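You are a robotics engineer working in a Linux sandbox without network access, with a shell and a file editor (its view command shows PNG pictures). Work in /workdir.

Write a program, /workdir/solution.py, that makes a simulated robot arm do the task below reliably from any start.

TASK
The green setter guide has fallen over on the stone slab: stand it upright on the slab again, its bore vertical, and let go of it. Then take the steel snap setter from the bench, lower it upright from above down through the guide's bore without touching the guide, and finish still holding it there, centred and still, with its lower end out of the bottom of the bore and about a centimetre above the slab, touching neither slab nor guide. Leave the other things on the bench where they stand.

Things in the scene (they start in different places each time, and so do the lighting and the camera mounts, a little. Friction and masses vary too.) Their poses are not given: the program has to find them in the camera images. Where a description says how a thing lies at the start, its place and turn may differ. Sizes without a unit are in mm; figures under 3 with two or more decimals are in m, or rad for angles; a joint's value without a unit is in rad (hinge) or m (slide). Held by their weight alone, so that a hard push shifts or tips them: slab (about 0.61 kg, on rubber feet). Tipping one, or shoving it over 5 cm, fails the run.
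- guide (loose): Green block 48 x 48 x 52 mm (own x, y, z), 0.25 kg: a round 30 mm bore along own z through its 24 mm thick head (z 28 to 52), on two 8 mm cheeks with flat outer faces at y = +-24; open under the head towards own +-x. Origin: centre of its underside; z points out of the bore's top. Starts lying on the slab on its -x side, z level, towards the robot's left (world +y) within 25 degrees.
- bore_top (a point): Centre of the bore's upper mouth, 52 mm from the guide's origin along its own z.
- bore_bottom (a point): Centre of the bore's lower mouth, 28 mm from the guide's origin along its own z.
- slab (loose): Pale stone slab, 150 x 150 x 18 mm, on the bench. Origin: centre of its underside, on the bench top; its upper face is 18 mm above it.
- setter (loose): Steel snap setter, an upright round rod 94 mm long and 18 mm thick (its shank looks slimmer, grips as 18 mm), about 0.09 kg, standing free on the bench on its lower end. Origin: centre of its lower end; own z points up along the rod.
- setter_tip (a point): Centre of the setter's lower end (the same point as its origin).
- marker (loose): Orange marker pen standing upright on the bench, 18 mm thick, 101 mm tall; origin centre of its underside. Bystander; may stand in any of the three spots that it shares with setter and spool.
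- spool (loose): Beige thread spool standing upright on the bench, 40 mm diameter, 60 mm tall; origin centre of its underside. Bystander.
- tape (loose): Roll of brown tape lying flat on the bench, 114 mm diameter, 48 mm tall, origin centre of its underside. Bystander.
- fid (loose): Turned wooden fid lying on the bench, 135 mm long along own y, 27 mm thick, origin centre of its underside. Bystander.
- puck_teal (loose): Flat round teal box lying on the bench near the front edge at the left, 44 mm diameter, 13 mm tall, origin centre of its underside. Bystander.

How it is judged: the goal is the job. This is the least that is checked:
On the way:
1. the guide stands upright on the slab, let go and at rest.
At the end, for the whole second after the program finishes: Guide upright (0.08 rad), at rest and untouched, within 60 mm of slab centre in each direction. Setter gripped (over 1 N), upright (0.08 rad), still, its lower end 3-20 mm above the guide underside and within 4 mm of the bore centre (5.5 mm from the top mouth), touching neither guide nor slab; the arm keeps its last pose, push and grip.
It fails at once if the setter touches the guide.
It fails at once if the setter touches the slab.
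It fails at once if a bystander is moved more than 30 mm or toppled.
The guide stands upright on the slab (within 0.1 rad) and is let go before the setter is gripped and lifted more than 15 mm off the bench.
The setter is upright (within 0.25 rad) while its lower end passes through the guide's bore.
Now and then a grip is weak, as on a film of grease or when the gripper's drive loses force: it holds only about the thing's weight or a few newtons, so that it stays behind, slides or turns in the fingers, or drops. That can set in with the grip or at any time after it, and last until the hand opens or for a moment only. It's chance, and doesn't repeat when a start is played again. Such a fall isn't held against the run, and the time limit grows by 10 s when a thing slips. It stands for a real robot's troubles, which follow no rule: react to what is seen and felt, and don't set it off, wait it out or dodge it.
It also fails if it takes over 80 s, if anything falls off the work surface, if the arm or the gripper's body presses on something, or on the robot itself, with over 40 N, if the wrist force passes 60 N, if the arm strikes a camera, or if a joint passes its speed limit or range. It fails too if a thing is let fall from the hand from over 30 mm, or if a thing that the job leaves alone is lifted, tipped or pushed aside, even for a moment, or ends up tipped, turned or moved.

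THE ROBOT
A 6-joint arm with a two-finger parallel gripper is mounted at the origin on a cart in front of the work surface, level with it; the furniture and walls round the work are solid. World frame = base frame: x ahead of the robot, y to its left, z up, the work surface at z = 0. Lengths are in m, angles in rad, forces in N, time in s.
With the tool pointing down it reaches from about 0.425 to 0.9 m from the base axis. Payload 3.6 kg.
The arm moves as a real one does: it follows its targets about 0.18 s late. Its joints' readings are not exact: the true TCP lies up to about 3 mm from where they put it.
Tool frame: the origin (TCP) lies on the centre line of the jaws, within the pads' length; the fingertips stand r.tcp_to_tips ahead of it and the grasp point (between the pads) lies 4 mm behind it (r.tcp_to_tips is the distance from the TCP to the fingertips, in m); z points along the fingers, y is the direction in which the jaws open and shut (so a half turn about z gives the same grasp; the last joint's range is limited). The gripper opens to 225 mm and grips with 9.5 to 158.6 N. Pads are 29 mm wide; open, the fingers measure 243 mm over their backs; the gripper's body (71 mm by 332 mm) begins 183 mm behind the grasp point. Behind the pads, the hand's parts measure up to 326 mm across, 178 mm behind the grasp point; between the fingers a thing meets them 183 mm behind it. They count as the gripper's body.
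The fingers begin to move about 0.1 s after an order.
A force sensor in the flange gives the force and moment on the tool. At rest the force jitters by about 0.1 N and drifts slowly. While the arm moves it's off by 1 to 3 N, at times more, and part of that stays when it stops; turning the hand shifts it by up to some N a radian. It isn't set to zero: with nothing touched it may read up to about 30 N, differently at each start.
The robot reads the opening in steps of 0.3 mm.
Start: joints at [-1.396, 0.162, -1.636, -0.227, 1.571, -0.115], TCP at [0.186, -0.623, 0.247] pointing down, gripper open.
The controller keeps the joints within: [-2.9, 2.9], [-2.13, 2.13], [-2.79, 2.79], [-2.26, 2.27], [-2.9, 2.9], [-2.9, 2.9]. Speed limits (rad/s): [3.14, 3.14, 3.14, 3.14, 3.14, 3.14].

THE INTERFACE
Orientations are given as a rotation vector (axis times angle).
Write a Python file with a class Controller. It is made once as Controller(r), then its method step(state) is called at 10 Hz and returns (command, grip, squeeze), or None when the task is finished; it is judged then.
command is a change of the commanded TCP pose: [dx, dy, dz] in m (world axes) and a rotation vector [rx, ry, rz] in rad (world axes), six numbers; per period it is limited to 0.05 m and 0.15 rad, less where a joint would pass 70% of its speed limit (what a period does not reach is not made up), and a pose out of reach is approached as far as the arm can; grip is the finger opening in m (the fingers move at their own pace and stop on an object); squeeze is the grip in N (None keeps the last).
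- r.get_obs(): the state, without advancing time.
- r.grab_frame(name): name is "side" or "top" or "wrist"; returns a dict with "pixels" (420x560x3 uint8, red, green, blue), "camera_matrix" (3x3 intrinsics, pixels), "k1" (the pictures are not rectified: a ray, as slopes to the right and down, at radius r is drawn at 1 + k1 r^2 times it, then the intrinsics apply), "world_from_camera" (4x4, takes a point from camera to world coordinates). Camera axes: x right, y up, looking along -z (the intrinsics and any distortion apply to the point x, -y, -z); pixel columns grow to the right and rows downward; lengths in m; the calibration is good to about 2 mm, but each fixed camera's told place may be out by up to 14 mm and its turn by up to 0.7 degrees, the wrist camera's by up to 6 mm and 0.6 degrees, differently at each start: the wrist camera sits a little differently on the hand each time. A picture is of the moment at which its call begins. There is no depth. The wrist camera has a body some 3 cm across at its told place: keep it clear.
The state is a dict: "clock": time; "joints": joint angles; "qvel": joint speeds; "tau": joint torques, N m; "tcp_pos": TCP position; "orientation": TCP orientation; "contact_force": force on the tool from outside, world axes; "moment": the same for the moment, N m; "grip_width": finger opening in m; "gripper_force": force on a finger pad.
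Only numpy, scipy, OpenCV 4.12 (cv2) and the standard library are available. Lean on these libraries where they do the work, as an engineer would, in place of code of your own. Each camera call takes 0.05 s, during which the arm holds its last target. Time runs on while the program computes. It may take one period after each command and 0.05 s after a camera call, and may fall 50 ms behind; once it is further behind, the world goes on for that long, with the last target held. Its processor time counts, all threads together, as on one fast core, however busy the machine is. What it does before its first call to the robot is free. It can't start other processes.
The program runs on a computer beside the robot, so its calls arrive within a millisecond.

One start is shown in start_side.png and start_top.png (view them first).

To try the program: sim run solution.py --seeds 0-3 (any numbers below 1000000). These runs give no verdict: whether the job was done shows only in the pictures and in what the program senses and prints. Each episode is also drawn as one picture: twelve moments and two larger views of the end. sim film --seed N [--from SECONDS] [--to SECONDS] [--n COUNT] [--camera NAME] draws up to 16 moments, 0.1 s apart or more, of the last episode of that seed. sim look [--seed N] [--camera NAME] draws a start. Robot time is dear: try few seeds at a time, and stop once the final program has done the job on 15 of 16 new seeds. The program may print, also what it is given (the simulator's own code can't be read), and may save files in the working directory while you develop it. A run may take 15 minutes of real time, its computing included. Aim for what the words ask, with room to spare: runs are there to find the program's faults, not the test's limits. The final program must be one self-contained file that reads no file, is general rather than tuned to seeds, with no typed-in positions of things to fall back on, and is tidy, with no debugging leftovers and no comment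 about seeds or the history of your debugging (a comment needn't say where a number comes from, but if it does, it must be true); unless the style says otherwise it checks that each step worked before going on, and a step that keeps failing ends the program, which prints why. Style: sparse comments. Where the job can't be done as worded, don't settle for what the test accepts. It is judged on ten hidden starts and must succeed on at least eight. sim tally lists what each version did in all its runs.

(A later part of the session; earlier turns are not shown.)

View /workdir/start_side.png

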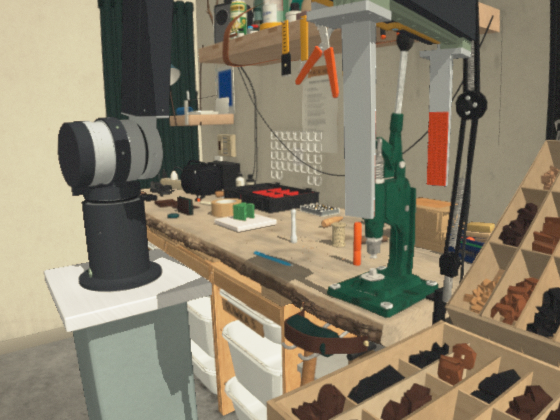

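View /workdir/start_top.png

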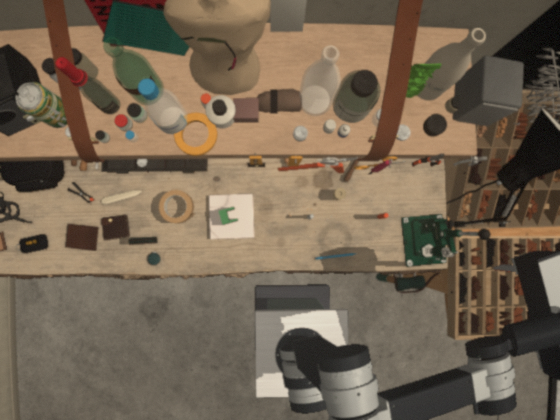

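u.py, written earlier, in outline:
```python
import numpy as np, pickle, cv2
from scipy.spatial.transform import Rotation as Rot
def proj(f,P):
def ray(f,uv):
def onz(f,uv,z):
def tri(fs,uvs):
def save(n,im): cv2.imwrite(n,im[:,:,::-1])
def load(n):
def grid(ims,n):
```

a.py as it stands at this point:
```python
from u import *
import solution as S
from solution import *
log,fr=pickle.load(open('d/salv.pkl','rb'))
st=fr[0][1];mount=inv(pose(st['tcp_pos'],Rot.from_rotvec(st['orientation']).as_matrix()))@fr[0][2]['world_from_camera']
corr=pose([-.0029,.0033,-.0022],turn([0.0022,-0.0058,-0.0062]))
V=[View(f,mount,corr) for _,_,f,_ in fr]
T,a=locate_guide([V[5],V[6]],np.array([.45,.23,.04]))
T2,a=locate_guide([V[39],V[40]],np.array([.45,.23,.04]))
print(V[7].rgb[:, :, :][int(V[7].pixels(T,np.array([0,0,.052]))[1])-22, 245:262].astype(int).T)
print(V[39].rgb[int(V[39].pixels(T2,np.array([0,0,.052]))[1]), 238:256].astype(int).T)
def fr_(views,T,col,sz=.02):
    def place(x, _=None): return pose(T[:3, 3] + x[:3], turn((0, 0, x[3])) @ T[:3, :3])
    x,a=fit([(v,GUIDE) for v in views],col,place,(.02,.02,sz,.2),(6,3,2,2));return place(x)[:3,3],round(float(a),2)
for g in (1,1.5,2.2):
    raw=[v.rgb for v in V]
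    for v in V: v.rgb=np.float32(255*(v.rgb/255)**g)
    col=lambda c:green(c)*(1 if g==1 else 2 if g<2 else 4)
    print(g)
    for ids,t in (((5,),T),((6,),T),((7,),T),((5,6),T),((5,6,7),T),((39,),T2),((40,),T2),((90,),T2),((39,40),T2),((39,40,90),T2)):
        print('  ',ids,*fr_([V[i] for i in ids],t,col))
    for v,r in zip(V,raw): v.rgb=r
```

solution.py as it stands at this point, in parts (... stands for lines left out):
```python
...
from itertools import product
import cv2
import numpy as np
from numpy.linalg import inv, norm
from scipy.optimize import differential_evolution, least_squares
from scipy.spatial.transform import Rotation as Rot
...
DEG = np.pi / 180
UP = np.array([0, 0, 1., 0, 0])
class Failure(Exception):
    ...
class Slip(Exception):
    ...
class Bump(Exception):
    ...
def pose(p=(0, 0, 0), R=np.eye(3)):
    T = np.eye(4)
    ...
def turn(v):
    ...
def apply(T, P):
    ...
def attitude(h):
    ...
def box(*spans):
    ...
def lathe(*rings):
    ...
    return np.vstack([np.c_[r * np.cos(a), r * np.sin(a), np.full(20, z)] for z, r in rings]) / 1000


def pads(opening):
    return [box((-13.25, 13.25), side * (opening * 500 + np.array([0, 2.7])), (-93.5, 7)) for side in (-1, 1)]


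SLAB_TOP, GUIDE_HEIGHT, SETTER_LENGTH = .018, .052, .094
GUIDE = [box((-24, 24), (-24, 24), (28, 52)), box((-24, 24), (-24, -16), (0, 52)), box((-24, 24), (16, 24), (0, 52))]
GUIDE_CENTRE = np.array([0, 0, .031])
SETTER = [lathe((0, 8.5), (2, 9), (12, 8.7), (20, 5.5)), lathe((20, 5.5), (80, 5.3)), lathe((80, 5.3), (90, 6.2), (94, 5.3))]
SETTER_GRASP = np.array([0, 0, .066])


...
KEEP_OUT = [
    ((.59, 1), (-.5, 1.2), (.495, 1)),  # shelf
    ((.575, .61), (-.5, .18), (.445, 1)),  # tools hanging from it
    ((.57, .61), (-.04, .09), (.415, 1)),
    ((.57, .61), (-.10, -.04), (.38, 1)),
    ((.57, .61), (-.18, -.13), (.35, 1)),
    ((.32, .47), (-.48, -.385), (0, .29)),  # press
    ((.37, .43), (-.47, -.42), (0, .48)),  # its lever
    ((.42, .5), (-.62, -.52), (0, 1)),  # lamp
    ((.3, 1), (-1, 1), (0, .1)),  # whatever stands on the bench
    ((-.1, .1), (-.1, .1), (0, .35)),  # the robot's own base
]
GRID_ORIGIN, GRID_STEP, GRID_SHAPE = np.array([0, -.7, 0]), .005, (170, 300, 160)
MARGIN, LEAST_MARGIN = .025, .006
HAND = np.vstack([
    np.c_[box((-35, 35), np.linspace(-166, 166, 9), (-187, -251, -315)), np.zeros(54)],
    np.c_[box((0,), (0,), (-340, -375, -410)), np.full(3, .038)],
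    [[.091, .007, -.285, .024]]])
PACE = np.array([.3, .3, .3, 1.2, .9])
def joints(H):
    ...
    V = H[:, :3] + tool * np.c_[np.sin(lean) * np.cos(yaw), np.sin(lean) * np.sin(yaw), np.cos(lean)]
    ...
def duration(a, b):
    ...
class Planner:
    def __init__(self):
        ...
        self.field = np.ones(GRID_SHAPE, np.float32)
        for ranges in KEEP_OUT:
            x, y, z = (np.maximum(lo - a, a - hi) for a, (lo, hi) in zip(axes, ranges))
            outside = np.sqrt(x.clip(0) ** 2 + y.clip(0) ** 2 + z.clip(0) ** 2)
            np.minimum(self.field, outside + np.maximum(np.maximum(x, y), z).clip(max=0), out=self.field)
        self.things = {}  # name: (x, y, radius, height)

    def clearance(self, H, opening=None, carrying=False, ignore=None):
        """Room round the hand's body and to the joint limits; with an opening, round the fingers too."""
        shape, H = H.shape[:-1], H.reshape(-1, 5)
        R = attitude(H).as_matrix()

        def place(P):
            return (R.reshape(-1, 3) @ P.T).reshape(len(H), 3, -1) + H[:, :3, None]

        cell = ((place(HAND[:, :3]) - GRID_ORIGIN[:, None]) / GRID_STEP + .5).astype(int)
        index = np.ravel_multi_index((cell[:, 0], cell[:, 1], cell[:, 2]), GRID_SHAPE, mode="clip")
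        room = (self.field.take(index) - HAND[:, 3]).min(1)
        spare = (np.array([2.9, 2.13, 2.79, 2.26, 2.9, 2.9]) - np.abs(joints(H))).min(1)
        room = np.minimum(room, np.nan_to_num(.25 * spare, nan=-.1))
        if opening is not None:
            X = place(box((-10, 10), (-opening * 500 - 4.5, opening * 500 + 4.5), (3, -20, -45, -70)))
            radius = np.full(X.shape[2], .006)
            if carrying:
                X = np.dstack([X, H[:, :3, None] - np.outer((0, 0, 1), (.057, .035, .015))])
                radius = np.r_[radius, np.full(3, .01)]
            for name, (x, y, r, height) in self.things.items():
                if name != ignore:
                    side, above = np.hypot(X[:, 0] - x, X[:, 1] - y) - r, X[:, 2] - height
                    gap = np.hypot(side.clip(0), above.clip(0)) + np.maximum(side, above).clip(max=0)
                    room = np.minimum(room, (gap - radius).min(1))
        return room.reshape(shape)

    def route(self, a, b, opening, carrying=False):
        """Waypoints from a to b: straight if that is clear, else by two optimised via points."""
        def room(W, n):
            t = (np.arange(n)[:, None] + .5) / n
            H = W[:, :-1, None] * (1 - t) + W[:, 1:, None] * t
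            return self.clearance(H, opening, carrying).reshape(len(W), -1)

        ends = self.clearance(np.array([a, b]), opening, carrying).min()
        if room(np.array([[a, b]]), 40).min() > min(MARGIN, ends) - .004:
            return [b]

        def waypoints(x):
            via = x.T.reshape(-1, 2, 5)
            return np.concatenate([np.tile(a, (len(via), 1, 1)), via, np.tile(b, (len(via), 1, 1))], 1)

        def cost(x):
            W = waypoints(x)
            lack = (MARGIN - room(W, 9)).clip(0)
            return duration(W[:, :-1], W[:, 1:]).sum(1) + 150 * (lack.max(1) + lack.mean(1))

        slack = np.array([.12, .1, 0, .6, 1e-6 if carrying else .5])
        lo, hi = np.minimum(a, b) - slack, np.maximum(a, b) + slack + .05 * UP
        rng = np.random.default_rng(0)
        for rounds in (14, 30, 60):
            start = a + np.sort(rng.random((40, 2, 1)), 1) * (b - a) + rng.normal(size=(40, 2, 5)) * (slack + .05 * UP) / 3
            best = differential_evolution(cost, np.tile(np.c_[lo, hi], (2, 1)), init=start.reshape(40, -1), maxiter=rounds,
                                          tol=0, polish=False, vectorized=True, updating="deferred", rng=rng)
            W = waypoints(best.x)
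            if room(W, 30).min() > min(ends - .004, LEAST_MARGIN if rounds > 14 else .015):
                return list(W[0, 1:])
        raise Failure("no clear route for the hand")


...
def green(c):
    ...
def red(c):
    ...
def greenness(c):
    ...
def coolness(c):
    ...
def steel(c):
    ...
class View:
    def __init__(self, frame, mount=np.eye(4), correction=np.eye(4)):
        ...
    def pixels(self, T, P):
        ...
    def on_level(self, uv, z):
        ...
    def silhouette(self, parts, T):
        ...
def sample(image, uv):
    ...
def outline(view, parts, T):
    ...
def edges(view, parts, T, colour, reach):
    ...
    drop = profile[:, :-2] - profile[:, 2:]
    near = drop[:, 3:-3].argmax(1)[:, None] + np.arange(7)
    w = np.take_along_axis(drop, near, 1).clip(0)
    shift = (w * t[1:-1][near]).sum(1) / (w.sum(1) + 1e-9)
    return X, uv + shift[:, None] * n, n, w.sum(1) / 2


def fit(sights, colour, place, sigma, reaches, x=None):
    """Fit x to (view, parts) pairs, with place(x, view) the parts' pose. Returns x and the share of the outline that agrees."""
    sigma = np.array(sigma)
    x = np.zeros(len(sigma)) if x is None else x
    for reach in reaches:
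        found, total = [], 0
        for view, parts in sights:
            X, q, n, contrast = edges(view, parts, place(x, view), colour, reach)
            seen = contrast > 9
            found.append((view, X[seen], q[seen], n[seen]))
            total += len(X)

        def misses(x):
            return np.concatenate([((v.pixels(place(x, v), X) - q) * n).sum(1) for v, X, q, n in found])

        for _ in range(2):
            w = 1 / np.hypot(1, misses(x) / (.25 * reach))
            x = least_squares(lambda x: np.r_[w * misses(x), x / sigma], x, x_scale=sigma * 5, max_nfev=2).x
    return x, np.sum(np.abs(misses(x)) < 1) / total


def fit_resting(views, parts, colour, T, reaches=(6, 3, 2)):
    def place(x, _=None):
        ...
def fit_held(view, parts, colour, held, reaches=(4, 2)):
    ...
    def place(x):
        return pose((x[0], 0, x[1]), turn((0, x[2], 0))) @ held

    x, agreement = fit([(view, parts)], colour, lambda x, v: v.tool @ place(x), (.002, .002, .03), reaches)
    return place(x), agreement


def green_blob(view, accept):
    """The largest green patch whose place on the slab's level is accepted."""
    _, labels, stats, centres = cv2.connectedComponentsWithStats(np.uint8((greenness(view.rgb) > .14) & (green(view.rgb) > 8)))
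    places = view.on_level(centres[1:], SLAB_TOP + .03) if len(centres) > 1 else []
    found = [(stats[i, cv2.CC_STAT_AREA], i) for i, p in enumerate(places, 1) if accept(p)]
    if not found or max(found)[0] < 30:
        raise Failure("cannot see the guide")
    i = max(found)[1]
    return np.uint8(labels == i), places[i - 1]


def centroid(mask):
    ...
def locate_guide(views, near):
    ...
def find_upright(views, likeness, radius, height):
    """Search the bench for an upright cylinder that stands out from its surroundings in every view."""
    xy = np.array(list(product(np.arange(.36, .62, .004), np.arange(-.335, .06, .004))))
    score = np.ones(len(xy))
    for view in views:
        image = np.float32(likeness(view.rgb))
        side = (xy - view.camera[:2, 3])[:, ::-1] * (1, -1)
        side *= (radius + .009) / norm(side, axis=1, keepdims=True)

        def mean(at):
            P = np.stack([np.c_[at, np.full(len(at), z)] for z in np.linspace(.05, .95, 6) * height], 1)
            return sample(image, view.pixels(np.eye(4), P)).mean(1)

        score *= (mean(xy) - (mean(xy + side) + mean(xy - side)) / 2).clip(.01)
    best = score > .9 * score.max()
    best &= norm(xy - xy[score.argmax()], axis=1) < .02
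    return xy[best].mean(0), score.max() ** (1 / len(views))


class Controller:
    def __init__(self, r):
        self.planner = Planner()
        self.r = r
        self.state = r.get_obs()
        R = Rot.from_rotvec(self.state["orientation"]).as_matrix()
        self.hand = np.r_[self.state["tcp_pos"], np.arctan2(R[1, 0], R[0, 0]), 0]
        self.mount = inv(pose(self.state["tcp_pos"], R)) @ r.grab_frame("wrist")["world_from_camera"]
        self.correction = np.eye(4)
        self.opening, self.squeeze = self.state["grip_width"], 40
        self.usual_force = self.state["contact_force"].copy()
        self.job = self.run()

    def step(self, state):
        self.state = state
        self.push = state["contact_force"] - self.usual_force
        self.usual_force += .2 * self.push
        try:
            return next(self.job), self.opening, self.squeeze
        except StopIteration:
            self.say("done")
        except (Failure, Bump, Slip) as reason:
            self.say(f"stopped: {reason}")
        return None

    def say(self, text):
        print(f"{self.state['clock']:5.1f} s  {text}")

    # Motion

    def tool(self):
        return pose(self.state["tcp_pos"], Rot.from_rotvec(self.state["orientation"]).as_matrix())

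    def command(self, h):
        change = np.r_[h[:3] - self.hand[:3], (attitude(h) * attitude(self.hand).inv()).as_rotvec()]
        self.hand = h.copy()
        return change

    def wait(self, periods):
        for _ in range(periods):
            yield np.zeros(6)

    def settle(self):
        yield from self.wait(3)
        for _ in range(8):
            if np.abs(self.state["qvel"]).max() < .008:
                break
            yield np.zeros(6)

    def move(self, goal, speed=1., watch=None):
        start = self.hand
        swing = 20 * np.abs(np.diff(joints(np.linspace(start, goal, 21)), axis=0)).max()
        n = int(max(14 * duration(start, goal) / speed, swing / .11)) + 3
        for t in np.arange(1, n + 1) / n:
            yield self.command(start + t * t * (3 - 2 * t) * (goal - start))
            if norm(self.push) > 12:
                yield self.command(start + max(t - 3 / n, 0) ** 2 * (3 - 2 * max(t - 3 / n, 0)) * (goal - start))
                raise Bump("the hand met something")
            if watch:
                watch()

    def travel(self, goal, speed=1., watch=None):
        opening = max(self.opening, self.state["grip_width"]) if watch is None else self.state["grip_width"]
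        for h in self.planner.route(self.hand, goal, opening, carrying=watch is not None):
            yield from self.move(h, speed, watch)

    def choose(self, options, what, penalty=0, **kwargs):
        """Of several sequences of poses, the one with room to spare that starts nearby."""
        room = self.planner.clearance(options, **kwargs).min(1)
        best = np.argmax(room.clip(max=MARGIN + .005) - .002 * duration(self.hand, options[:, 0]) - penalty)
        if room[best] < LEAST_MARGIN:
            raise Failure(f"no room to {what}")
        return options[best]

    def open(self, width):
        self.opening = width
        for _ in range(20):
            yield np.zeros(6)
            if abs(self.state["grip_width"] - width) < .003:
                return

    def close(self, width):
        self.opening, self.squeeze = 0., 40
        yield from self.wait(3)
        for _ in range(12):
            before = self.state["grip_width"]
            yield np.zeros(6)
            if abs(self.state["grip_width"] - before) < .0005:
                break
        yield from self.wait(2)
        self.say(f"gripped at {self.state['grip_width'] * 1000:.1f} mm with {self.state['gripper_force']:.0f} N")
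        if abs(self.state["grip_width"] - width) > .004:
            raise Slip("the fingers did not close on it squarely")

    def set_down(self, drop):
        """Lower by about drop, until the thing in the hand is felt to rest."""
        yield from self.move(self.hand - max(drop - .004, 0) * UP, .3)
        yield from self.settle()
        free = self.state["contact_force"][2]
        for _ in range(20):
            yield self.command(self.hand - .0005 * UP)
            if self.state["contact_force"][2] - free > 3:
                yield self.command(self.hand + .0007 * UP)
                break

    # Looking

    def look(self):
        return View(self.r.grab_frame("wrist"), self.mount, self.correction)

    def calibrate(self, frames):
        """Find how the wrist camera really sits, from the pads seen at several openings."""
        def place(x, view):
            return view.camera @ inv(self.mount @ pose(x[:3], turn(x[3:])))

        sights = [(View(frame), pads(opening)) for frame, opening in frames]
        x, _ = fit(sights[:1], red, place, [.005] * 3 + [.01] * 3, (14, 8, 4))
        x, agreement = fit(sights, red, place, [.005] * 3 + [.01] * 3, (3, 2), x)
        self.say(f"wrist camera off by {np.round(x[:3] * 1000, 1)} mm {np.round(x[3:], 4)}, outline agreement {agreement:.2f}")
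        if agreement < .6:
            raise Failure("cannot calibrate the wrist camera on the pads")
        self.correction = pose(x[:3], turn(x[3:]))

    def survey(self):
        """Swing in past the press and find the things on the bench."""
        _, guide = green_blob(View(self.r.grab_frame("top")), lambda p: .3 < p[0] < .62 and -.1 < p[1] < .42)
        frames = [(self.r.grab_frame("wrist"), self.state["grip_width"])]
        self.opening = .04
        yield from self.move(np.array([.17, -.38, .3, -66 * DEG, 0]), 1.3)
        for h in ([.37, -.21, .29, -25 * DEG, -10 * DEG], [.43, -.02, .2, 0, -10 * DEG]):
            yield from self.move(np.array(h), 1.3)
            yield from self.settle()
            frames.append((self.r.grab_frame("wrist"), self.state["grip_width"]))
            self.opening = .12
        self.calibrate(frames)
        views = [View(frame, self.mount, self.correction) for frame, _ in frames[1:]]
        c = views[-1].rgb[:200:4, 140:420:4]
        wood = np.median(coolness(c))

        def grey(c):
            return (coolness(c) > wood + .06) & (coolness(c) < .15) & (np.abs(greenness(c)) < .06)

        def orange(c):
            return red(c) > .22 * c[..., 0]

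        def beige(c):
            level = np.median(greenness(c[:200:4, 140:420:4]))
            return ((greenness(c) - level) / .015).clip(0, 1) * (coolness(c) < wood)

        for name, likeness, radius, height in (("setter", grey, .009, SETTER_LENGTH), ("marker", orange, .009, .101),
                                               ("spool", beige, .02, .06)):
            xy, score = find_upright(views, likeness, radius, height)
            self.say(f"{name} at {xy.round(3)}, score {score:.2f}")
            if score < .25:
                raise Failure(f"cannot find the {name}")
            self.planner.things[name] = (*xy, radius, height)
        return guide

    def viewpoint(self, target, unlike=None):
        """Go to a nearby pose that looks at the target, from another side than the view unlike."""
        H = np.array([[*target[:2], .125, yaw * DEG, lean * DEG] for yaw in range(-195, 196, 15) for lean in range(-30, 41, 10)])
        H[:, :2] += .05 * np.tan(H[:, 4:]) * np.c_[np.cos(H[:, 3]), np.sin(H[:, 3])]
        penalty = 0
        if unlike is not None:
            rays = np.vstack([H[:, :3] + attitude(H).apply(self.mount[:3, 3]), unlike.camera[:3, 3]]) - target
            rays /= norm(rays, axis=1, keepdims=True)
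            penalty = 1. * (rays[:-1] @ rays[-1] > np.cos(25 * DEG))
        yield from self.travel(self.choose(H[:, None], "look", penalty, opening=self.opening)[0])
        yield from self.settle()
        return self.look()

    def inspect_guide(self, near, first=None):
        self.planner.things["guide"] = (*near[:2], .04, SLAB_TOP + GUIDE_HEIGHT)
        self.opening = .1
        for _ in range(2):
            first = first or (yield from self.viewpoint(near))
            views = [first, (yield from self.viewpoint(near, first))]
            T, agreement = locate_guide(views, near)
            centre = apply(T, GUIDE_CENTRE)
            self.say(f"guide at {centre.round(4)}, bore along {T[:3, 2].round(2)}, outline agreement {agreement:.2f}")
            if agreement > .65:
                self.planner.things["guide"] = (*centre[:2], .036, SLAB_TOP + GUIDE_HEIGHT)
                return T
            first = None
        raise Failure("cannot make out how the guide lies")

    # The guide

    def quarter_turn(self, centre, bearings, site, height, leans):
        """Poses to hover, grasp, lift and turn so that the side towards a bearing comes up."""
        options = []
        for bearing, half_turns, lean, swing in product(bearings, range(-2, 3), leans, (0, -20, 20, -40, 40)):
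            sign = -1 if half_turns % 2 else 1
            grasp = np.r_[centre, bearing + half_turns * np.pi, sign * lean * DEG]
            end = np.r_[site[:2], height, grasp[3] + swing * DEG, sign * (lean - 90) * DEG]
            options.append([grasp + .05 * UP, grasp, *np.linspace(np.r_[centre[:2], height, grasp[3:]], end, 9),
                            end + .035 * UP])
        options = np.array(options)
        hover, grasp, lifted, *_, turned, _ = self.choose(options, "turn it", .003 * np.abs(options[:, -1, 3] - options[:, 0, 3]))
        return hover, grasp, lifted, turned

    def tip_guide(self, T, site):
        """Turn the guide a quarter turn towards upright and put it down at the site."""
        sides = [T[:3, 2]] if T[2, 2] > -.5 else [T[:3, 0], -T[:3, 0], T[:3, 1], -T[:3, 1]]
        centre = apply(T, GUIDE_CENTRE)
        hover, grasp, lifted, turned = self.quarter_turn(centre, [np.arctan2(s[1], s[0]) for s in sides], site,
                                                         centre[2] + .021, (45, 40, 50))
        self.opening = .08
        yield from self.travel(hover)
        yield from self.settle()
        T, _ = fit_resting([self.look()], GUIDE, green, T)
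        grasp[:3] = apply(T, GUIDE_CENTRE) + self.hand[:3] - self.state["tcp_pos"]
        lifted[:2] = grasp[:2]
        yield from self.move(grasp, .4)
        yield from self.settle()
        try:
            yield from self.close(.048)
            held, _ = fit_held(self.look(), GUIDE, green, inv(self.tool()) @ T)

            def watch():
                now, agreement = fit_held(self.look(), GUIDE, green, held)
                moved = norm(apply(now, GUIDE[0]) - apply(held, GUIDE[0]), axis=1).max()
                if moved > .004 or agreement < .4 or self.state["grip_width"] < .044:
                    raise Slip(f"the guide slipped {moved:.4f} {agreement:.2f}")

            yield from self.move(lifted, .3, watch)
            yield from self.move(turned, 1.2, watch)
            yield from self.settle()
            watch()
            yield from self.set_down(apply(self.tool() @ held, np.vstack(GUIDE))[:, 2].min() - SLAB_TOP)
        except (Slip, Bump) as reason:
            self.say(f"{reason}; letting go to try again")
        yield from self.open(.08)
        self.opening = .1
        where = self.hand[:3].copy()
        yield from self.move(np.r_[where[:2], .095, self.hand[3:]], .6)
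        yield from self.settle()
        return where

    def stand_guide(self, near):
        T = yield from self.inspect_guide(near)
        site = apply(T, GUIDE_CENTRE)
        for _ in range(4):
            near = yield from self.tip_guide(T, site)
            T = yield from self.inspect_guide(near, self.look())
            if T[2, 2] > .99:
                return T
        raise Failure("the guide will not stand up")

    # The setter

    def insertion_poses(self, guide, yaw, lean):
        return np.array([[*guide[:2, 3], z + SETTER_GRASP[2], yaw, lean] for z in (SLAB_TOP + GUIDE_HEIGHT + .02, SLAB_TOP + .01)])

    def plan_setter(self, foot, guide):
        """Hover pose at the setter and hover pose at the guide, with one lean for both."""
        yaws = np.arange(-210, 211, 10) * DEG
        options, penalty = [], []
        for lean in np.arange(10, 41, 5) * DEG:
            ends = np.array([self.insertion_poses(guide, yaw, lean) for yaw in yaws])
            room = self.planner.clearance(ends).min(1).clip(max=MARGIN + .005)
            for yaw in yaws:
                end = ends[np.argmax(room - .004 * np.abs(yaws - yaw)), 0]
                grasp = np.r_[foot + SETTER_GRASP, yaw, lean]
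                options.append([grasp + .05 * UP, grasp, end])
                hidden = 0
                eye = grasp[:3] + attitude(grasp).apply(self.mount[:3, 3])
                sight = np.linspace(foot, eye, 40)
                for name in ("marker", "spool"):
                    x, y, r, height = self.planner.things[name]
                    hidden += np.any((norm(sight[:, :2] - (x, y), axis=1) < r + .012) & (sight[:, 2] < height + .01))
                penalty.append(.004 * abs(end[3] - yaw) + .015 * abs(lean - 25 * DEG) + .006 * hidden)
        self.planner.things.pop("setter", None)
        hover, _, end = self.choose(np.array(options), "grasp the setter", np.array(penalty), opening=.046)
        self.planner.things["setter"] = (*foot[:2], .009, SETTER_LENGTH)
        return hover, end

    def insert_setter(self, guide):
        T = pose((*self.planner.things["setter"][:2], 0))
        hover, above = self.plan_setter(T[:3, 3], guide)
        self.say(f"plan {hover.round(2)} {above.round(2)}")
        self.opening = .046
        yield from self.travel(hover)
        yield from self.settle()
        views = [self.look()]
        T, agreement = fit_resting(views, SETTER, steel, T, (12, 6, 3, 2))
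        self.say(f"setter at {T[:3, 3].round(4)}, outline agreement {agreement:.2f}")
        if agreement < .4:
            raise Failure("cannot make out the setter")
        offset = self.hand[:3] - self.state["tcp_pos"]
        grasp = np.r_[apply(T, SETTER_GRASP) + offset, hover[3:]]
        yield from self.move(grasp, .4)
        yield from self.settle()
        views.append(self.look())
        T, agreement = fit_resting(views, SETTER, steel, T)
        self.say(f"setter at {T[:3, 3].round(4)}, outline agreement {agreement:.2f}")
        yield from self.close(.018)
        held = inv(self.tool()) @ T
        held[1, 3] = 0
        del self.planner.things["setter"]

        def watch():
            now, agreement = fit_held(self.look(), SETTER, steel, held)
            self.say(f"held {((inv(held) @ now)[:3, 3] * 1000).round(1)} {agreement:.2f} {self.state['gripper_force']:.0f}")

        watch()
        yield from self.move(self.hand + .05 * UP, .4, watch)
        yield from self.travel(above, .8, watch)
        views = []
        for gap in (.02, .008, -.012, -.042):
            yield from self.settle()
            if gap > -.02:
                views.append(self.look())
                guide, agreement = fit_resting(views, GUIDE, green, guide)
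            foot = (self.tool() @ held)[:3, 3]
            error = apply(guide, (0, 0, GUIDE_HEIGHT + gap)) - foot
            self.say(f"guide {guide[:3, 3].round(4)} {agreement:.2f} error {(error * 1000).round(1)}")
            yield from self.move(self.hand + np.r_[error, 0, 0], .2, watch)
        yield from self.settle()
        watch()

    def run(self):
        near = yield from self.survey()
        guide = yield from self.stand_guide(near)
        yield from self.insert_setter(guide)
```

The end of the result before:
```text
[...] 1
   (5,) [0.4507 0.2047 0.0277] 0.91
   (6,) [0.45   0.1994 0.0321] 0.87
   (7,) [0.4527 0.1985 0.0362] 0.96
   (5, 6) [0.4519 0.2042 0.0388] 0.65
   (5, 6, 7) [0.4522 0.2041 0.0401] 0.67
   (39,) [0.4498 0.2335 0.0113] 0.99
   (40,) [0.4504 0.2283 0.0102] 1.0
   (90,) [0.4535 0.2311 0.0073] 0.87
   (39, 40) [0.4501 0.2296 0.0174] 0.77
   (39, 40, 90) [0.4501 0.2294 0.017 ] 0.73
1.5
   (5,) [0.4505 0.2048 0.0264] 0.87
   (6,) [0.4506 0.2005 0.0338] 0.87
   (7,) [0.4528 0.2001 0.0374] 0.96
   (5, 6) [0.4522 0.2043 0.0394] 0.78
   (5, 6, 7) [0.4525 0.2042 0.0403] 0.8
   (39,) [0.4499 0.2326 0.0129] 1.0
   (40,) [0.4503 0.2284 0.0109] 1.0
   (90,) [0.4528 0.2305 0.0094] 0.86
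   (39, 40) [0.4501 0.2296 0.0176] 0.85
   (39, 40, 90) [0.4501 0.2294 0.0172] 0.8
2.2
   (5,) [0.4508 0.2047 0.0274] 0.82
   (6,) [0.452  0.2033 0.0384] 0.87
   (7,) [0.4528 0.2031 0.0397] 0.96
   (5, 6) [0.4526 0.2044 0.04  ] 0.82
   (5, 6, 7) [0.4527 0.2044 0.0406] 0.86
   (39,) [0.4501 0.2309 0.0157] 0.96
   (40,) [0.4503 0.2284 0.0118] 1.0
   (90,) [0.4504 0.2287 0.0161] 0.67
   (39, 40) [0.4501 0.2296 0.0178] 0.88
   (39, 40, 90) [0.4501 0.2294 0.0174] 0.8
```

```bash
cd /workdir; cat > a.py <<'E'
from u import *
log,fr=pickle.load(open('d/salv.pkl','rb'))
print(len(fr))
save('v.png',grid([cv2.resize(f['pixels'][185:285,235:305],None,fx=4,fy=4,interpolation=cv2.INTER_CUBIC) for _,_,f,_ in fr[59::2]],6))
E
python3 a.py
```

View /workdir/v.png

```text
94
```

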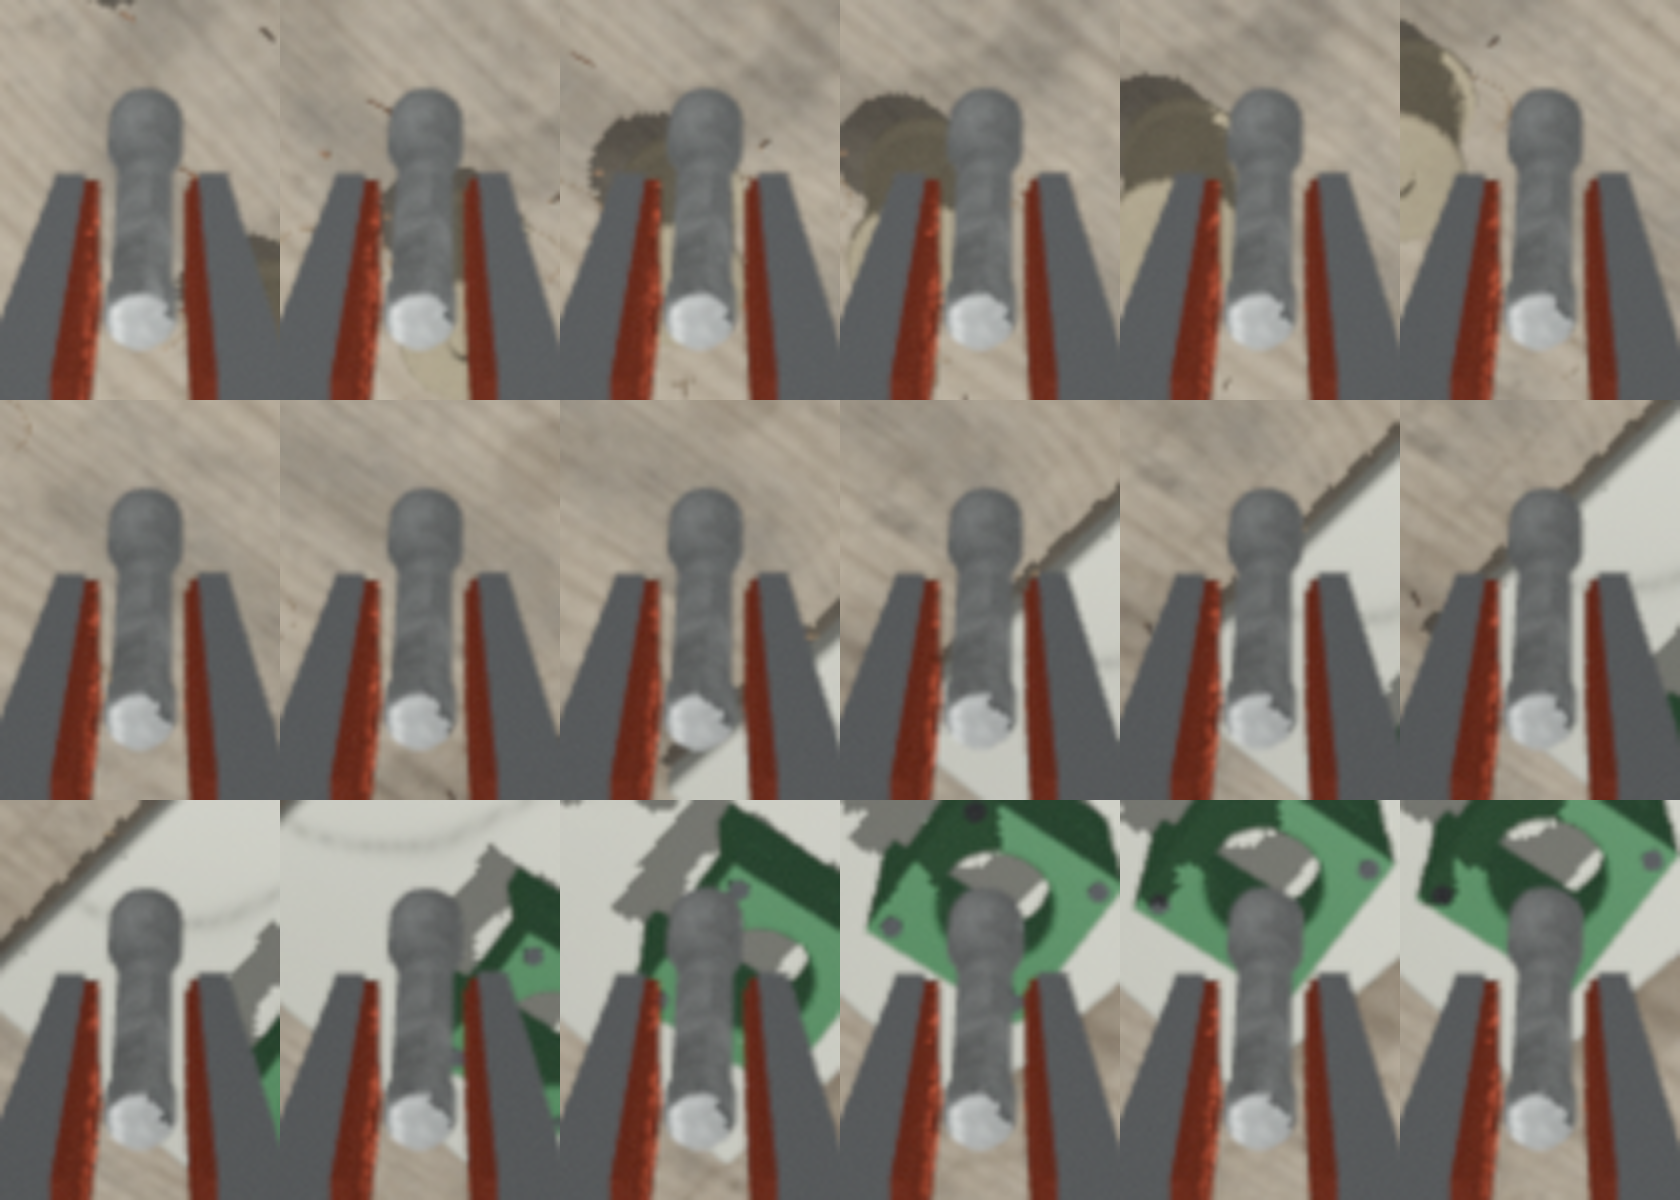

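```bash
cd /workdir; python3 - <<'E'
s=open('solution.py').read()
def rp(a,b):
    global s
    assert s.count(a)==1,a
    s=s.replace(a,b)
def between(a,b,new):
    global s
    i=s.index(a);j=s.index(b,i) if b else len(s)
    s=s[:i]+new+s[j:]

between("    def clearance(","        cell =",'''    def clearance(self, H, opening=None, load=None, ignore=None):
        """Room round the hand's body and to the joint limits; with an opening, round fingers and load too."""
        R = attitude(H.reshape(-1, 5)).as_matrix().reshape(*H.shape[:-1], 3, 3)

        def place(P):
            return (R @ np.swapaxes(P, -1, -2) + H[..., :3, None]).reshape(R.size // 9, 3, -1)

''')
rp("np.abs(joints(H))).min(1)","np.abs(joints(H.reshape(-1, 5)))).min(1)")
between("            if carrying:","            for name,",'''            if load is not None:
                X = np.dstack([X, place(load)])
                radius = np.r_[radius, np.full(load.shape[-2], .01)]
''')
rp("room.reshape(shape)","room.reshape(H.shape[:-1])")
rp("opening, carrying=False):","opening, load=None):")
rp("self.clearance(H, opening, carrying)","self.clearance(H, opening, load)")
rp("np.array([a, b]), opening, carrying)","np.array([a, b]), opening, load)")
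rp("1e-6 if carrying else .5",".5 if load is None else 1e-6")
rp("> min(MARGIN, ends) - .004:","> min(MARGIN, ends) - .005:")

between("def fit(sights","def green_blob",'''def fit(sights, colour, place, sigma, reaches):
    """Fit x to (view, parts) pairs, with place(x, view) the parts' pose. Also gives the share of outline that agrees."""
    # Blur shifts edges towards their dark side, so one more unknown takes up an even shrinkage.
    sigma = np.r_[sigma, .3]
    x = np.zeros(len(sigma))
    for reach in reaches:
        found, total = [], 0
        for view, parts in sights:
            X, q, n, contrast = edges(view, parts, place(x[:-1], view), colour, reach)
            seen = contrast > 9
            found.append((view, X[seen], q[seen], n[seen]))
            total += len(X)

        def misses(x):
            return np.concatenate([((v.pixels(place(x[:-1], v), X) - q) * n).sum(1) for v, X, q, n in found]) + x[-1]

        for _ in range(2):
            w = 1 / np.hypot(1, misses(x) / (.25 * reach))
            x = least_squares(lambda x: np.r_[w * misses(x), x / sigma], x, x_scale=sigma * 20, max_nfev=2).x
    return x[:-1], np.sum(np.abs(misses(x)) < 1) / total


def fit_resting(views, parts, colour, T, reaches=(6, 3, 2)):
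    def place(x, _=None):
        return pose(T[:3, 3] + x[:3], turn((0, 0, x[3])) @ T[:3, :3])

    x, agreement = fit([(v, parts) for v in views], colour, place, (.02, .02, .0007, .2), reaches)
    return place(x), agreement


def fit_held(view, parts, colour, held, reaches=(5, 2)):
    """Between flat pads a thing can only slide along them and turn about the jaws' line."""
    def place(x):
        return pose((x[0], 0, x[1]), turn((0, x[2], 0))) @ held

    x, agreement = fit([(view, parts)], colour, lambda x, v: v.tool @ place(x), (.0015, .0015, .03), reaches)
    return place(x), agreement


def match_setter(view, held, trials, foot_shows):
    """How well the setter's ends meet edges of any colour, at each trial pose in the hand."""
    T = view.tool @ held
    rim = lathe((93.5, 5.7))
    X, uv, normal = outline(view, SETTER[:1], T)
    top = view.pixels(T, rim)
    axis = top.mean(0) - uv.mean(0)
    X, normal = np.vstack([rim, X]), np.vstack([top - top.mean(0), normal])
    normal /= norm(normal, axis=1, keepdims=True)
    along = normal @ axis / norm(axis)
    on_rim = np.arange(len(X)) < len(rim)
    keep = np.where(on_rim, np.abs(along) > .5, foot_shows & (along < -.5))
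    X, normal = X[keep], normal[keep]
    uv = view.pixels(view.tool, X @ np.swapaxes(trials[:, :3, :3], 1, 2) + trials[:, None, :3, 3])

    def change(d):
        c = sample(view.rgb, uv + d) - sample(view.rgb, uv - d)
        return norm(c - .8 * c.mean(-1, keepdims=True), axis=-1)

    across, beside = change(.8 * normal), change(.8 * normal[:, ::-1] * (1, -1))
    return ((across - beside).clip(0) / (across + 6)).mean(1)


def setter_slip(view, held, foot_shows):
    """The setter's new pose in the hand if it has clearly moved, else None."""
    slides, tilts = np.arange(-3, 36) / 1000, np.arange(-10, 11) * .02 if foot_shows else np.zeros(1)
    trials = np.array([pose(R=turn((0, tilt, 0))) @ held for tilt in tilts])[:, None] @ np.array([pose((0, 0, -s)) for s in slides])
    trials = trials.reshape(-1, 4, 4)
    score = match_setter(view, held, trials, foot_shows)
    moved = norm(trials[:, :3, 3] - held[:3, 3], axis=1)
    best = np.argmax(score - .5 * np.abs(tilts).repeat(len(slides)) - 2 * moved)
    if moved[best] > .0025 and score[best] > score[moved < .0015].max() + .12:
        return trials[best]
    return None


''')
rp('''        x, _ = fit(sights[:1], red, place, [.005] * 3 + [.01] * 3, (14, 8, 4))
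        x, agreement = fit(sights, red, place, [.005] * 3 + [.01] * 3, (3, 2), x)
''','''        x, agreement = fit(sights, red, place, [.005] * 3 + [.01] * 3, (14, 8, 4, 2, 2))
''')
between("    def move(","    def choose(",'''    def move(self, goal, speed=1., watch=None):
        start = self.hand
        swing = 20 * np.abs(np.diff(joints(np.linspace(start, goal, 21)), axis=0)).max()
        n = int(np.nanmax([10 * duration(start, goal) / speed, swing / .14, norm((goal - start)[3:]) / .14])) + 1
        path = np.cumsum(np.convolve(np.ones(n), np.ones(4))) / (4 * n)
        for i, t in enumerate(path):
            yield self.command(start + t * (goal - start))
            if norm(self.push) > 12:
                for t in np.r_[0, path[:i]][:-4:-1]:
                    yield self.command(start + t * (goal - start))
                raise Bump("the hand met something")
            if watch:
                watch()

    def travel(self, goal, speed=1., watch=None, load=None):
        for h in self.planner.route(self.hand, goal, max(self.opening, self.state["grip_width"]), load):
            yield from self.move(h, speed, watch)

''')
rp("room.clip(max=MARGIN + .005) - .002 * duration","room.clip(max=MARGIN) - .003 * duration")
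between("    def set_down(","    # Looking",'''    def set_down(self, parts, held, level):
        """Lower the thing in the hand until it is felt to rest."""
        gap = apply(self.tool() @ held, np.vstack(parts))[:, 2].min() - level
        if gap > .005:
            yield from self.move(self.hand - (gap - .003) * UP, .3)
            yield from self.settle()
            gap = .003
        free = self.state["contact_force"][2]
        for _ in range(int((gap + .004) / .0006)):
            yield self.command(self.hand - .0006 * UP)
            if self.state["contact_force"][2] - free > 3:
                yield self.command(self.hand + .0008 * UP)
                break

''')
rp("        return guide\n\n    def viewpoint","        return guide, views[-1]\n\n    def viewpoint")
between("    def inspect_guide(","    # The setter",'''    # The guide

    def read_guide(self, views, near):
        T, agreement = locate_guide(views, near)
        centre = apply(T, GUIDE_CENTRE)
        self.say(f"guide at {centre.round(4)}, bore along {T[:3, 2].round(2)}, outline agreement {agreement:.2f}")
        self.planner.things["guide"] = (*centre[:2], .036, SLAB_TOP + GUIDE_HEIGHT)
        return T if agreement > .65 else None

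    def inspect_guide(self, near, views):
        """The guide's pose from the views given, or failing that from fresh ones."""
        for _ in range(3):
            T = self.read_guide(views, near)
            if T is not None:
                return T
            self.opening = .1
            views = [views[-1], (yield from self.viewpoint(near, views[-1]))]
        raise Failure("cannot make out how the guide lies")

    def quarter_turn(self, centre, bearings, site, height, leans, next_yaw):
        """Poses to hover, grasp, lift and turn so that the side towards a bearing comes up."""
        options = []
        for bearing, half_turns, lean, swing in product(bearings, range(-2, 3), leans, (0, -20, 20, -40, 40)):
            sign = -1 if half_turns % 2 else 1
            grasp = np.r_[centre, bearing + half_turns * np.pi, sign * lean * DEG]
            end = np.r_[site[:2], height, grasp[3] + swing * DEG, sign * (lean - 90) * DEG]
            options.append([grasp + .05 * UP, grasp, *np.linspace(np.r_[centre[:2], height, grasp[3:]], end, 9),
                            end + .035 * UP])
        options = np.array(options)
        first, last = options[:, 0, 3], options[:, -1, 3]
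        hover, grasp, lifted, *_, turned, _ = self.choose(options, "turn it", .004 * abs(last - first) + .002 * abs(last - next_yaw))
        return hover, grasp, lifted, turned

    def tip_guide(self, T, view, site, next_yaw):
        """Turn the guide a quarter turn towards upright and put it down at the site."""
        sides = [T[:3, 2]] if T[2, 2] > -.5 else [T[:3, 0], -T[:3, 0], T[:3, 1], -T[:3, 1]]
        centre = apply(T, GUIDE_CENTRE)
        hover, grasp, lifted, turned = self.quarter_turn(centre, [np.arctan2(s[1], s[0]) for s in sides], site,
                                                         centre[2] + .021, (45, 40, 50), next_yaw)
        self.opening = .08
        yield from self.travel(hover)
        yield from self.settle()
        T, agreement = fit_resting([view, self.look()], GUIDE, green, T, (10, 5, 3, 2))
        self.say(f"guide at {apply(T, GUIDE_CENTRE).round(4)}, outline agreement {agreement:.2f}")
        if agreement < .6:
            return
        grasp[:3] = apply(T, GUIDE_CENTRE) + self.hand[:3] - self.state["tcp_pos"]
        lifted[:3] += grasp[:3] - centre
        held = None

        def watch():
            now, agreement = fit_held(self.look(), GUIDE, green, held)
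            moved = norm(apply(now, GUIDE[0]) - apply(held, GUIDE[0]), axis=1).max()
            if moved > .004 or agreement < .4 or self.state["grip_width"] < .044:
                raise Slip(f"the guide slipped {moved:.4f} {agreement:.2f}")

        try:
            yield from self.move(grasp, .4)
            yield from self.settle()
            yield from self.close(.048)
            held, _ = fit_held(self.look(), GUIDE, green, inv(self.tool()) @ T)
            yield from self.move(lifted, .3, watch)
            yield from self.move(turned, 1.3, watch)
        except (Slip, Bump) as reason:
            self.say(f"{reason}; putting it down to try again")
        if held is not None:
            yield from self.settle()
            held, agreement = fit_held(self.look(), GUIDE, green, held, (16, 10, 5, 2))
            if agreement > .4:
                yield from self.set_down(GUIDE, held, SLAB_TOP)
        yield from self.open(.07)
        self.opening = .1
        yield from self.move(np.r_[self.hand[:2], .095, self.hand[3:]], .7)
        yield from self.settle()

    def stand_guide(self, near, view):
        T = yield from self.inspect_guide(near, [view])
        site = apply(T, GUIDE_CENTRE)
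        hover, _ = self.plan_setter(pose((*self.planner.things["setter"][:2], 0)), site)
        for _ in range(4):
            yield from self.tip_guide(T, view, site, hover[3])
            near = np.r_[self.hand[:2], site[2]]
            first = self.look()
            view = yield from self.viewpoint(near, first)
            T = yield from self.inspect_guide(near, [first, view])
            if T[2, 2] > .99:
                return T
        raise Failure("the guide will not stand up")

''')
between("    # The setter",None,'''    # The setter

    def plan_setter(self, T, site):
        """Hover poses at the setter and over the guide's site, with one lean for both."""
        foot, yaws = T[:3, 3], np.arange(-210, 211, 10) * DEG
        heights = SLAB_TOP + SETTER_GRASP[2] + np.array([GUIDE_HEIGHT + .018, END_GAP])
        options, penalty = [], []
        for lean in np.arange(10, 41, 5) * DEG:
            ends = np.array([[[*site[:2], z, yaw, lean] for z in heights] for yaw in yaws])
            room = self.planner.clearance(ends).min(1).clip(max=MARGIN)
            for yaw in yaws:
                end = ends[np.argmax(room - .004 * np.abs(yaws - yaw)), 0]
                grasp = np.r_[foot + SETTER_GRASP, yaw, lean]
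                options.append([grasp + .05 * UP, grasp, end])
                sight = np.linspace(foot, grasp[:3] + attitude(grasp).apply(self.mount[:3, 3]), 40)
                hidden = any(np.any((norm(sight[:, :2] - (x, y), axis=1) < r + .012) & (sight[:, 2] < height + .01))
                             for x, y, r, height in map(self.planner.things.get, ("marker", "spool")))
                penalty.append(.004 * abs(end[3] - yaw) + .015 * abs(lean - 25 * DEG) + .008 * hidden)
        hover, _, end = self.choose(np.array(options), "grasp the setter", np.array(penalty), opening=.044, ignore="setter")
        return hover, end

    def watch_setter(self, foot_shows=True):
        if self.state["grip_width"] < .012:
            raise Slip("the setter dropped")
        now = setter_slip(self.look(), self.held, foot_shows)
        if now is not None:
            moved, self.held, self.squeeze = norm(now[:3, 3] - self.held[:3, 3]), now, 100
            raise Slip(f"the setter slipped {moved * 1000:.0f} mm")

    def foot(self):
        return (self.tool() @ self.held)[:3, 3]

    def load(self):
        return apply(self.held, np.outer((.009, .03, .05), (0, 0, 1)))

    def grasp_setter(self, T, hover):
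        self.opening = .044
        yield from self.travel(hover)
        yield from self.settle()
        views = [self.look()]
        T, agreement = fit_resting(views, SETTER, steel, T, (12, 6, 3, 2))
        if agreement < .4:
            raise Failure("cannot make out the setter")
        yield from self.move(np.r_[apply(T, SETTER_GRASP) + self.hand[:3] - self.state["tcp_pos"], hover[3:]], .4)
        yield from self.settle()
        T, agreement = fit_resting(views + [self.look()], SETTER, steel, T)
        self.say(f"setter at {T[:3, 3].round(4)}, outline agreement {agreement:.2f}")
        self.held = inv(self.tool()) @ T
        self.held[1, 3] = 0
        del self.planner.things["setter"]
        return T

    def put_back(self, hover):
        """Stand a setter that has slipped on its spot again, to take a fresh grip."""
        yield from self.settle()
        for _ in range(2):
            try:
                self.watch_setter()
            except Slip as reason:
                self.say(reason)
        if self.state["grip_width"] < .012:
            return
        slid = np.r_[0, 0, max(-self.held[:3, 3] @ self.held[:3, 2] - SETTER_GRASP[2], 0), 0, 0]
        if norm(self.hand[:2] - hover[:2]) > .015:
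            yield from self.move(self.hand + slid, .3)
            yield from self.travel(hover + slid, .8, load=self.load())
            yield from self.settle()
        tilt = np.arctan2(self.held[0, 2], -self.held[2, 2])
        yield from self.move(np.r_[self.hand[:4], -tilt], .3)
        yield from self.set_down(SETTER, self.held, 0)

    def lower_into_bore(self, guide):
        """Centre the setter's foot on the bore and go down in stages, looking again on the way."""
        gaps, slips, views = [GUIDE_HEIGHT + .008, GUIDE_HEIGHT - .01, END_GAP], 0, []
        for _ in range(14):
            try:
                yield from self.settle()
                height = self.foot()[2] - guide[2, 3]
                if height > GUIDE_HEIGHT:
                    views = views[-1:] + [self.look()]
                    guide, agreement = fit_resting(views, GUIDE, green, guide, (8, 4, 2))
                    self.say(f"guide at {guide[:3, 3].round(4)}, outline agreement {agreement:.2f}")
                    if agreement < .45:
                        raise Failure("lost sight of the guide")
                self.watch_setter(height > GUIDE_HEIGHT)
                error = guide[:3, 3] + (0, 0, gaps[0]) - self.foot()
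                if norm(error[:2]) < .001 and abs(error[2]) < .0015:
                    if len(gaps) == 1:
                        self.say(f"setter held {norm(error[:2]) * 1000:.1f} mm off centre, {height * 1000:.1f} mm above the slab")
                        self.guide = guide
                        return
                    error[2] += gaps[1] - gaps.pop(0)
                yield from self.move(self.hand + np.r_[error, 0, 0], .2,
                                     lambda: self.watch_setter(self.foot()[2] - guide[2, 3] > GUIDE_HEIGHT))
            except Slip as reason:
                self.say(reason)
                if self.state["grip_width"] < .012:
                    raise
        raise Failure("the setter will not stay centred in the bore")

    def insert_setter(self, guide):
        T = pose((*self.planner.things["setter"][:2], 0))
        for _ in range(4):
            hover, above = self.plan_setter(T, guide[:3, 3])
            self.say(f"plan {hover.round(2)} {above.round(2)}")
            T = yield from self.grasp_setter(T, hover)
            hover[:2] = self.hand[:2]
            try:
                yield from self.close(.018)
                yield from self.move(hover, .4, self.watch_setter)
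                yield from self.travel(above, 1., self.watch_setter, self.load())
            except Slip as reason:
                self.say(f"{reason}; taking a fresh grip")
                yield from self.put_back(hover)
                yield from self.open(.044)
                yield from self.move(np.r_[self.hand[:2], max(hover[2], self.hand[2]), self.hand[3:]], .5)
                self.planner.things["setter"] = (*T[:2, 3], .009, SETTER_LENGTH)
                continue
            yield from self.lower_into_bore(guide)
            return
        raise Failure("cannot keep hold of the setter")

    def run(self):
        near, view = yield from self.survey()
        guide = yield from self.stand_guide(near, view)
        yield from self.insert_setter(guide)
''')
rp("SLAB_TOP, GUIDE_HEIGHT, SETTER_LENGTH = .018, .052, .094","SLAB_TOP, GUIDE_HEIGHT, SETTER_LENGTH, END_GAP = .018, .052, .094, .011")
rp("-66 * DEG, 0]), 1.3)","-66 * DEG, 0]), 1.2)");rp("np.array(h), 1.3)","np.array(h), 1.2)")
open('solution.py','w').write(s)
E
cat > a.py <<'E'
from u import *
import solution as S,time
from solution import *
log,fr=pickle.load(open('d/salv.pkl','rb'))
class R:
    def get_obs(s): return fr[0][1]
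    def grab_frame(s,n): return fr[0][2]
c=Controller(R());c.calibrate([(fr[i][2],fr[i][1]['grip_width']) for i in (2,3,4)])
V=[View(f,c.mount,c.correction) for _,_,f,_ in fr]
n=np.array([.45,.23,.04])
for ids in ((4,),(4,7),(5,6),(39,),(39,40)): t=time.time();T=c.read_guide([V[i] for i in ids],n);print(time.time()-t)
for ids in ((90,),(90,93)):
    t,a=fit_resting([V[i] for i in ids],GUIDE,green,T);print(t[:3,3],a)
Ts,a=fit_resting([V[41],V[42]],SETTER,steel,pose((.427,-.246,0)));print(Ts[:3,3],a)
held=inv(V[42].tool)@Ts;held[1,3]=0
print('lean',np.arctan2(held[0, 2], -held[2, 2]))
for sl in (0,.004,.012):
  t=time.time();o=[]
  for i in range(43,94):
    h=held@pose((0,0,sl));r=setter_slip(V[i],h,True);o.append('-' if r is None else '%.0f'%(1000*norm(r[:3,3]-held[:3,3])))
  print(sl,' '.join(o),(time.time()-t)/50)
  print(' '.join('-' if (r:=setter_slip(V[i],h,False)) is None else '%.0f'%(1000*norm(r[:3,3]-held[:3,3])) for i in range(43,94)))
tr=np.array([held@pose((0,0,-s/1000)) for s in range(-6,20)])
for i in (45,62,80,84,88,93): print(match_setter(V[i],held,tr,True).round(2))
h=inv(V[8].tool)@c.read_guide([V[4],V[7]],n);h,a=fit_held(V[8],GUIDE,green,h)
print([ (round(1000*norm(apply(r[0],GUIDE[0])-apply(h,GUIDE[0]),axis=1).max(),1).item(),round(r[1],2).item()) for r in [fit_held(V[i],GUIDE,green,h) for i in range(9,39)]])
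E
python3 a.py
```

```text
  0.0 s  wrist camera off by [-2.9  3.3 -2.2] mm [ 0.0022 -0.0058 -0.0063], outline agreement 0.99
  0.0 s  guide at [0.4473 0.2346 0.0419], bore along [-0.09  1.    0.  ], outline agreement 0.99
0.09856629371643066
  0.0 s  guide at [0.4494 0.2353 0.0411], bore along [-0.08  1.    0.  ], outline agreement 0.69
0.12256169319152832
  0.0 s  guide at [0.4496 0.2357 0.0408], bore along [-0.09  1.    0.  ], outline agreement 0.94
0.1286931037902832
  0.0 s  guide at [0.4501 0.2304 0.0484], bore along [0. 0. 1.], outline agreement 0.99
0.09187173843383789
  0.0 s  guide at [0.4501 0.2293 0.0501], bore along [0. 0. 1.], outline agreement 0.98
0.12263655662536621
[0.45   0.2283 0.0188] 0.845771144278607
[0.45   0.2283 0.0187] 0.8366336633663366
[ 0.4274 -0.2457 -0.0002] 0.9595959595959596
lean -0.1744966406242711
0 - - - - - - - - - - - - - - - - - - - - - - - - - - - - - - - - - - - - - - - - - - - - - - - - - - - 0.003810868263244629
- - - - - - - - - - - - - - - - - - - - - - - - - - - - - - - - - - - - - - - - - - - - - - - - - - -
0.004 1 1 1 1 1 0 0 1 1 1 1 1 1 1 1 1 1 1 1 1 1 0 1 1 1 1 1 1 1 1 1 0 1 1 1 - 1 1 1 1 1 1 1 1 2 0 1 0 0 0 0 0.004027242660522461
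1 1 1 1 1 1 1 1 1 1 1 1 1 1 1 1 1 1 1 1 1 1 1 1 1 1 1 1 1 1 1 0 1 1 1 1 1 1 1 1 1 1 1 1 2 1 1 1 1 1 1
0.012 1 1 1 1 1 1 0 1 1 1 1 1 1 1 1 1 1 1 1 1 1 0 1 1 1 1 1 1 1 1 1 0 1 1 1 1 1 1 1 1 1 1 1 1 2 0 1 0 0 0 1 0.004217882156372071
1 1 1 1 1 1 1 1 1 1 1 1 1 1 1 1 1 1 1 1 1 1 1 1 1 1 1 1 1 1 1 0 1 1 1 1 1 1 1 1 1 1 1 1 2 1 1 1 1 1 1
[0.11 0.12 0.15 0.19 0.27 0.44 0.55 0.57 0.53 0.44 0.32 0.22 0.14 0.1  0.08 0.06 0.03 0.02 0.02 0.03 0.02 0.04 0.03 0.02 0.03 0.05]
[0.15 0.15 0.21 0.31 0.38 0.54 0.61 0.62 0.58 0.48 0.34 0.22 0.12 0.07 0.07 0.05 0.04 0.04 0.03 0.03 0.02 0.02 0.02 0.02 0.03 0.04]
[0.11 0.17 0.26 0.34 0.37 0.45 0.52 0.53 0.5  0.41 0.3  0.21 0.12 0.08 0.07 0.07 0.06 0.04 0.03 0.02 0.01 0.01 0.02 0.02 0.03 0.04]
[0.13 0.16 0.25 0.33 0.36 0.49 0.59 0.61 0.59 0.5  0.36 0.27 0.19 0.14 0.11 0.08 0.06 0.05 0.06 0.05 0.03 0.04 0.04 0.02 0.02 0.05]
[0.12 0.14 0.21 0.28 0.28 0.39 0.47 0.48 0.46 0.37 0.28 0.22 0.15 0.11 0.08 0.06 0.04 0.03 0.03 0.02 0.02 0.04 0.06 0.07 0.09 0.12]
[0.12 0.15 0.2  0.27 0.35 0.49 0.56 0.56 0.51 0.43 0.32 0.24 0.18 0.14 0.12 0.13 0.12 0.09 0.07 0.06 0.03 0.04 0.03 0.02 0.02 0.04]
  0.0 s  guide at [0.4494 0.2353 0.0411], bore along [-0.08  1.    0.  ], outline agreement 0.69
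[(0.2, 0.96), (0.2, 0.96), (0.1, 0.95), (0.4, 0.95), (0.3, 0.94), (0.4, 0.94), (0.4, 0.94), (0.2, 0.92), (0.4, 0.94), (0.2, 0.91), (0.3, 0.91), (0.3, 0.93), (0.2, 0.95), (0.3, 0.94), (0.5, 0.93), (0.4, 0.93), (0.5, 0.94), (0.4, 0.93), (0.5, 0.96), (0.3, 0.95), (0.2, 0.94), (0.2, 0.93), (0.3, 0.94), (0.4, 0.93), (0.5, 0.93), (0.6, 0.93), (0.6, 0.94), (0.5, 0.94), (0.5, 0.94), (0.5, 0.94)]
```

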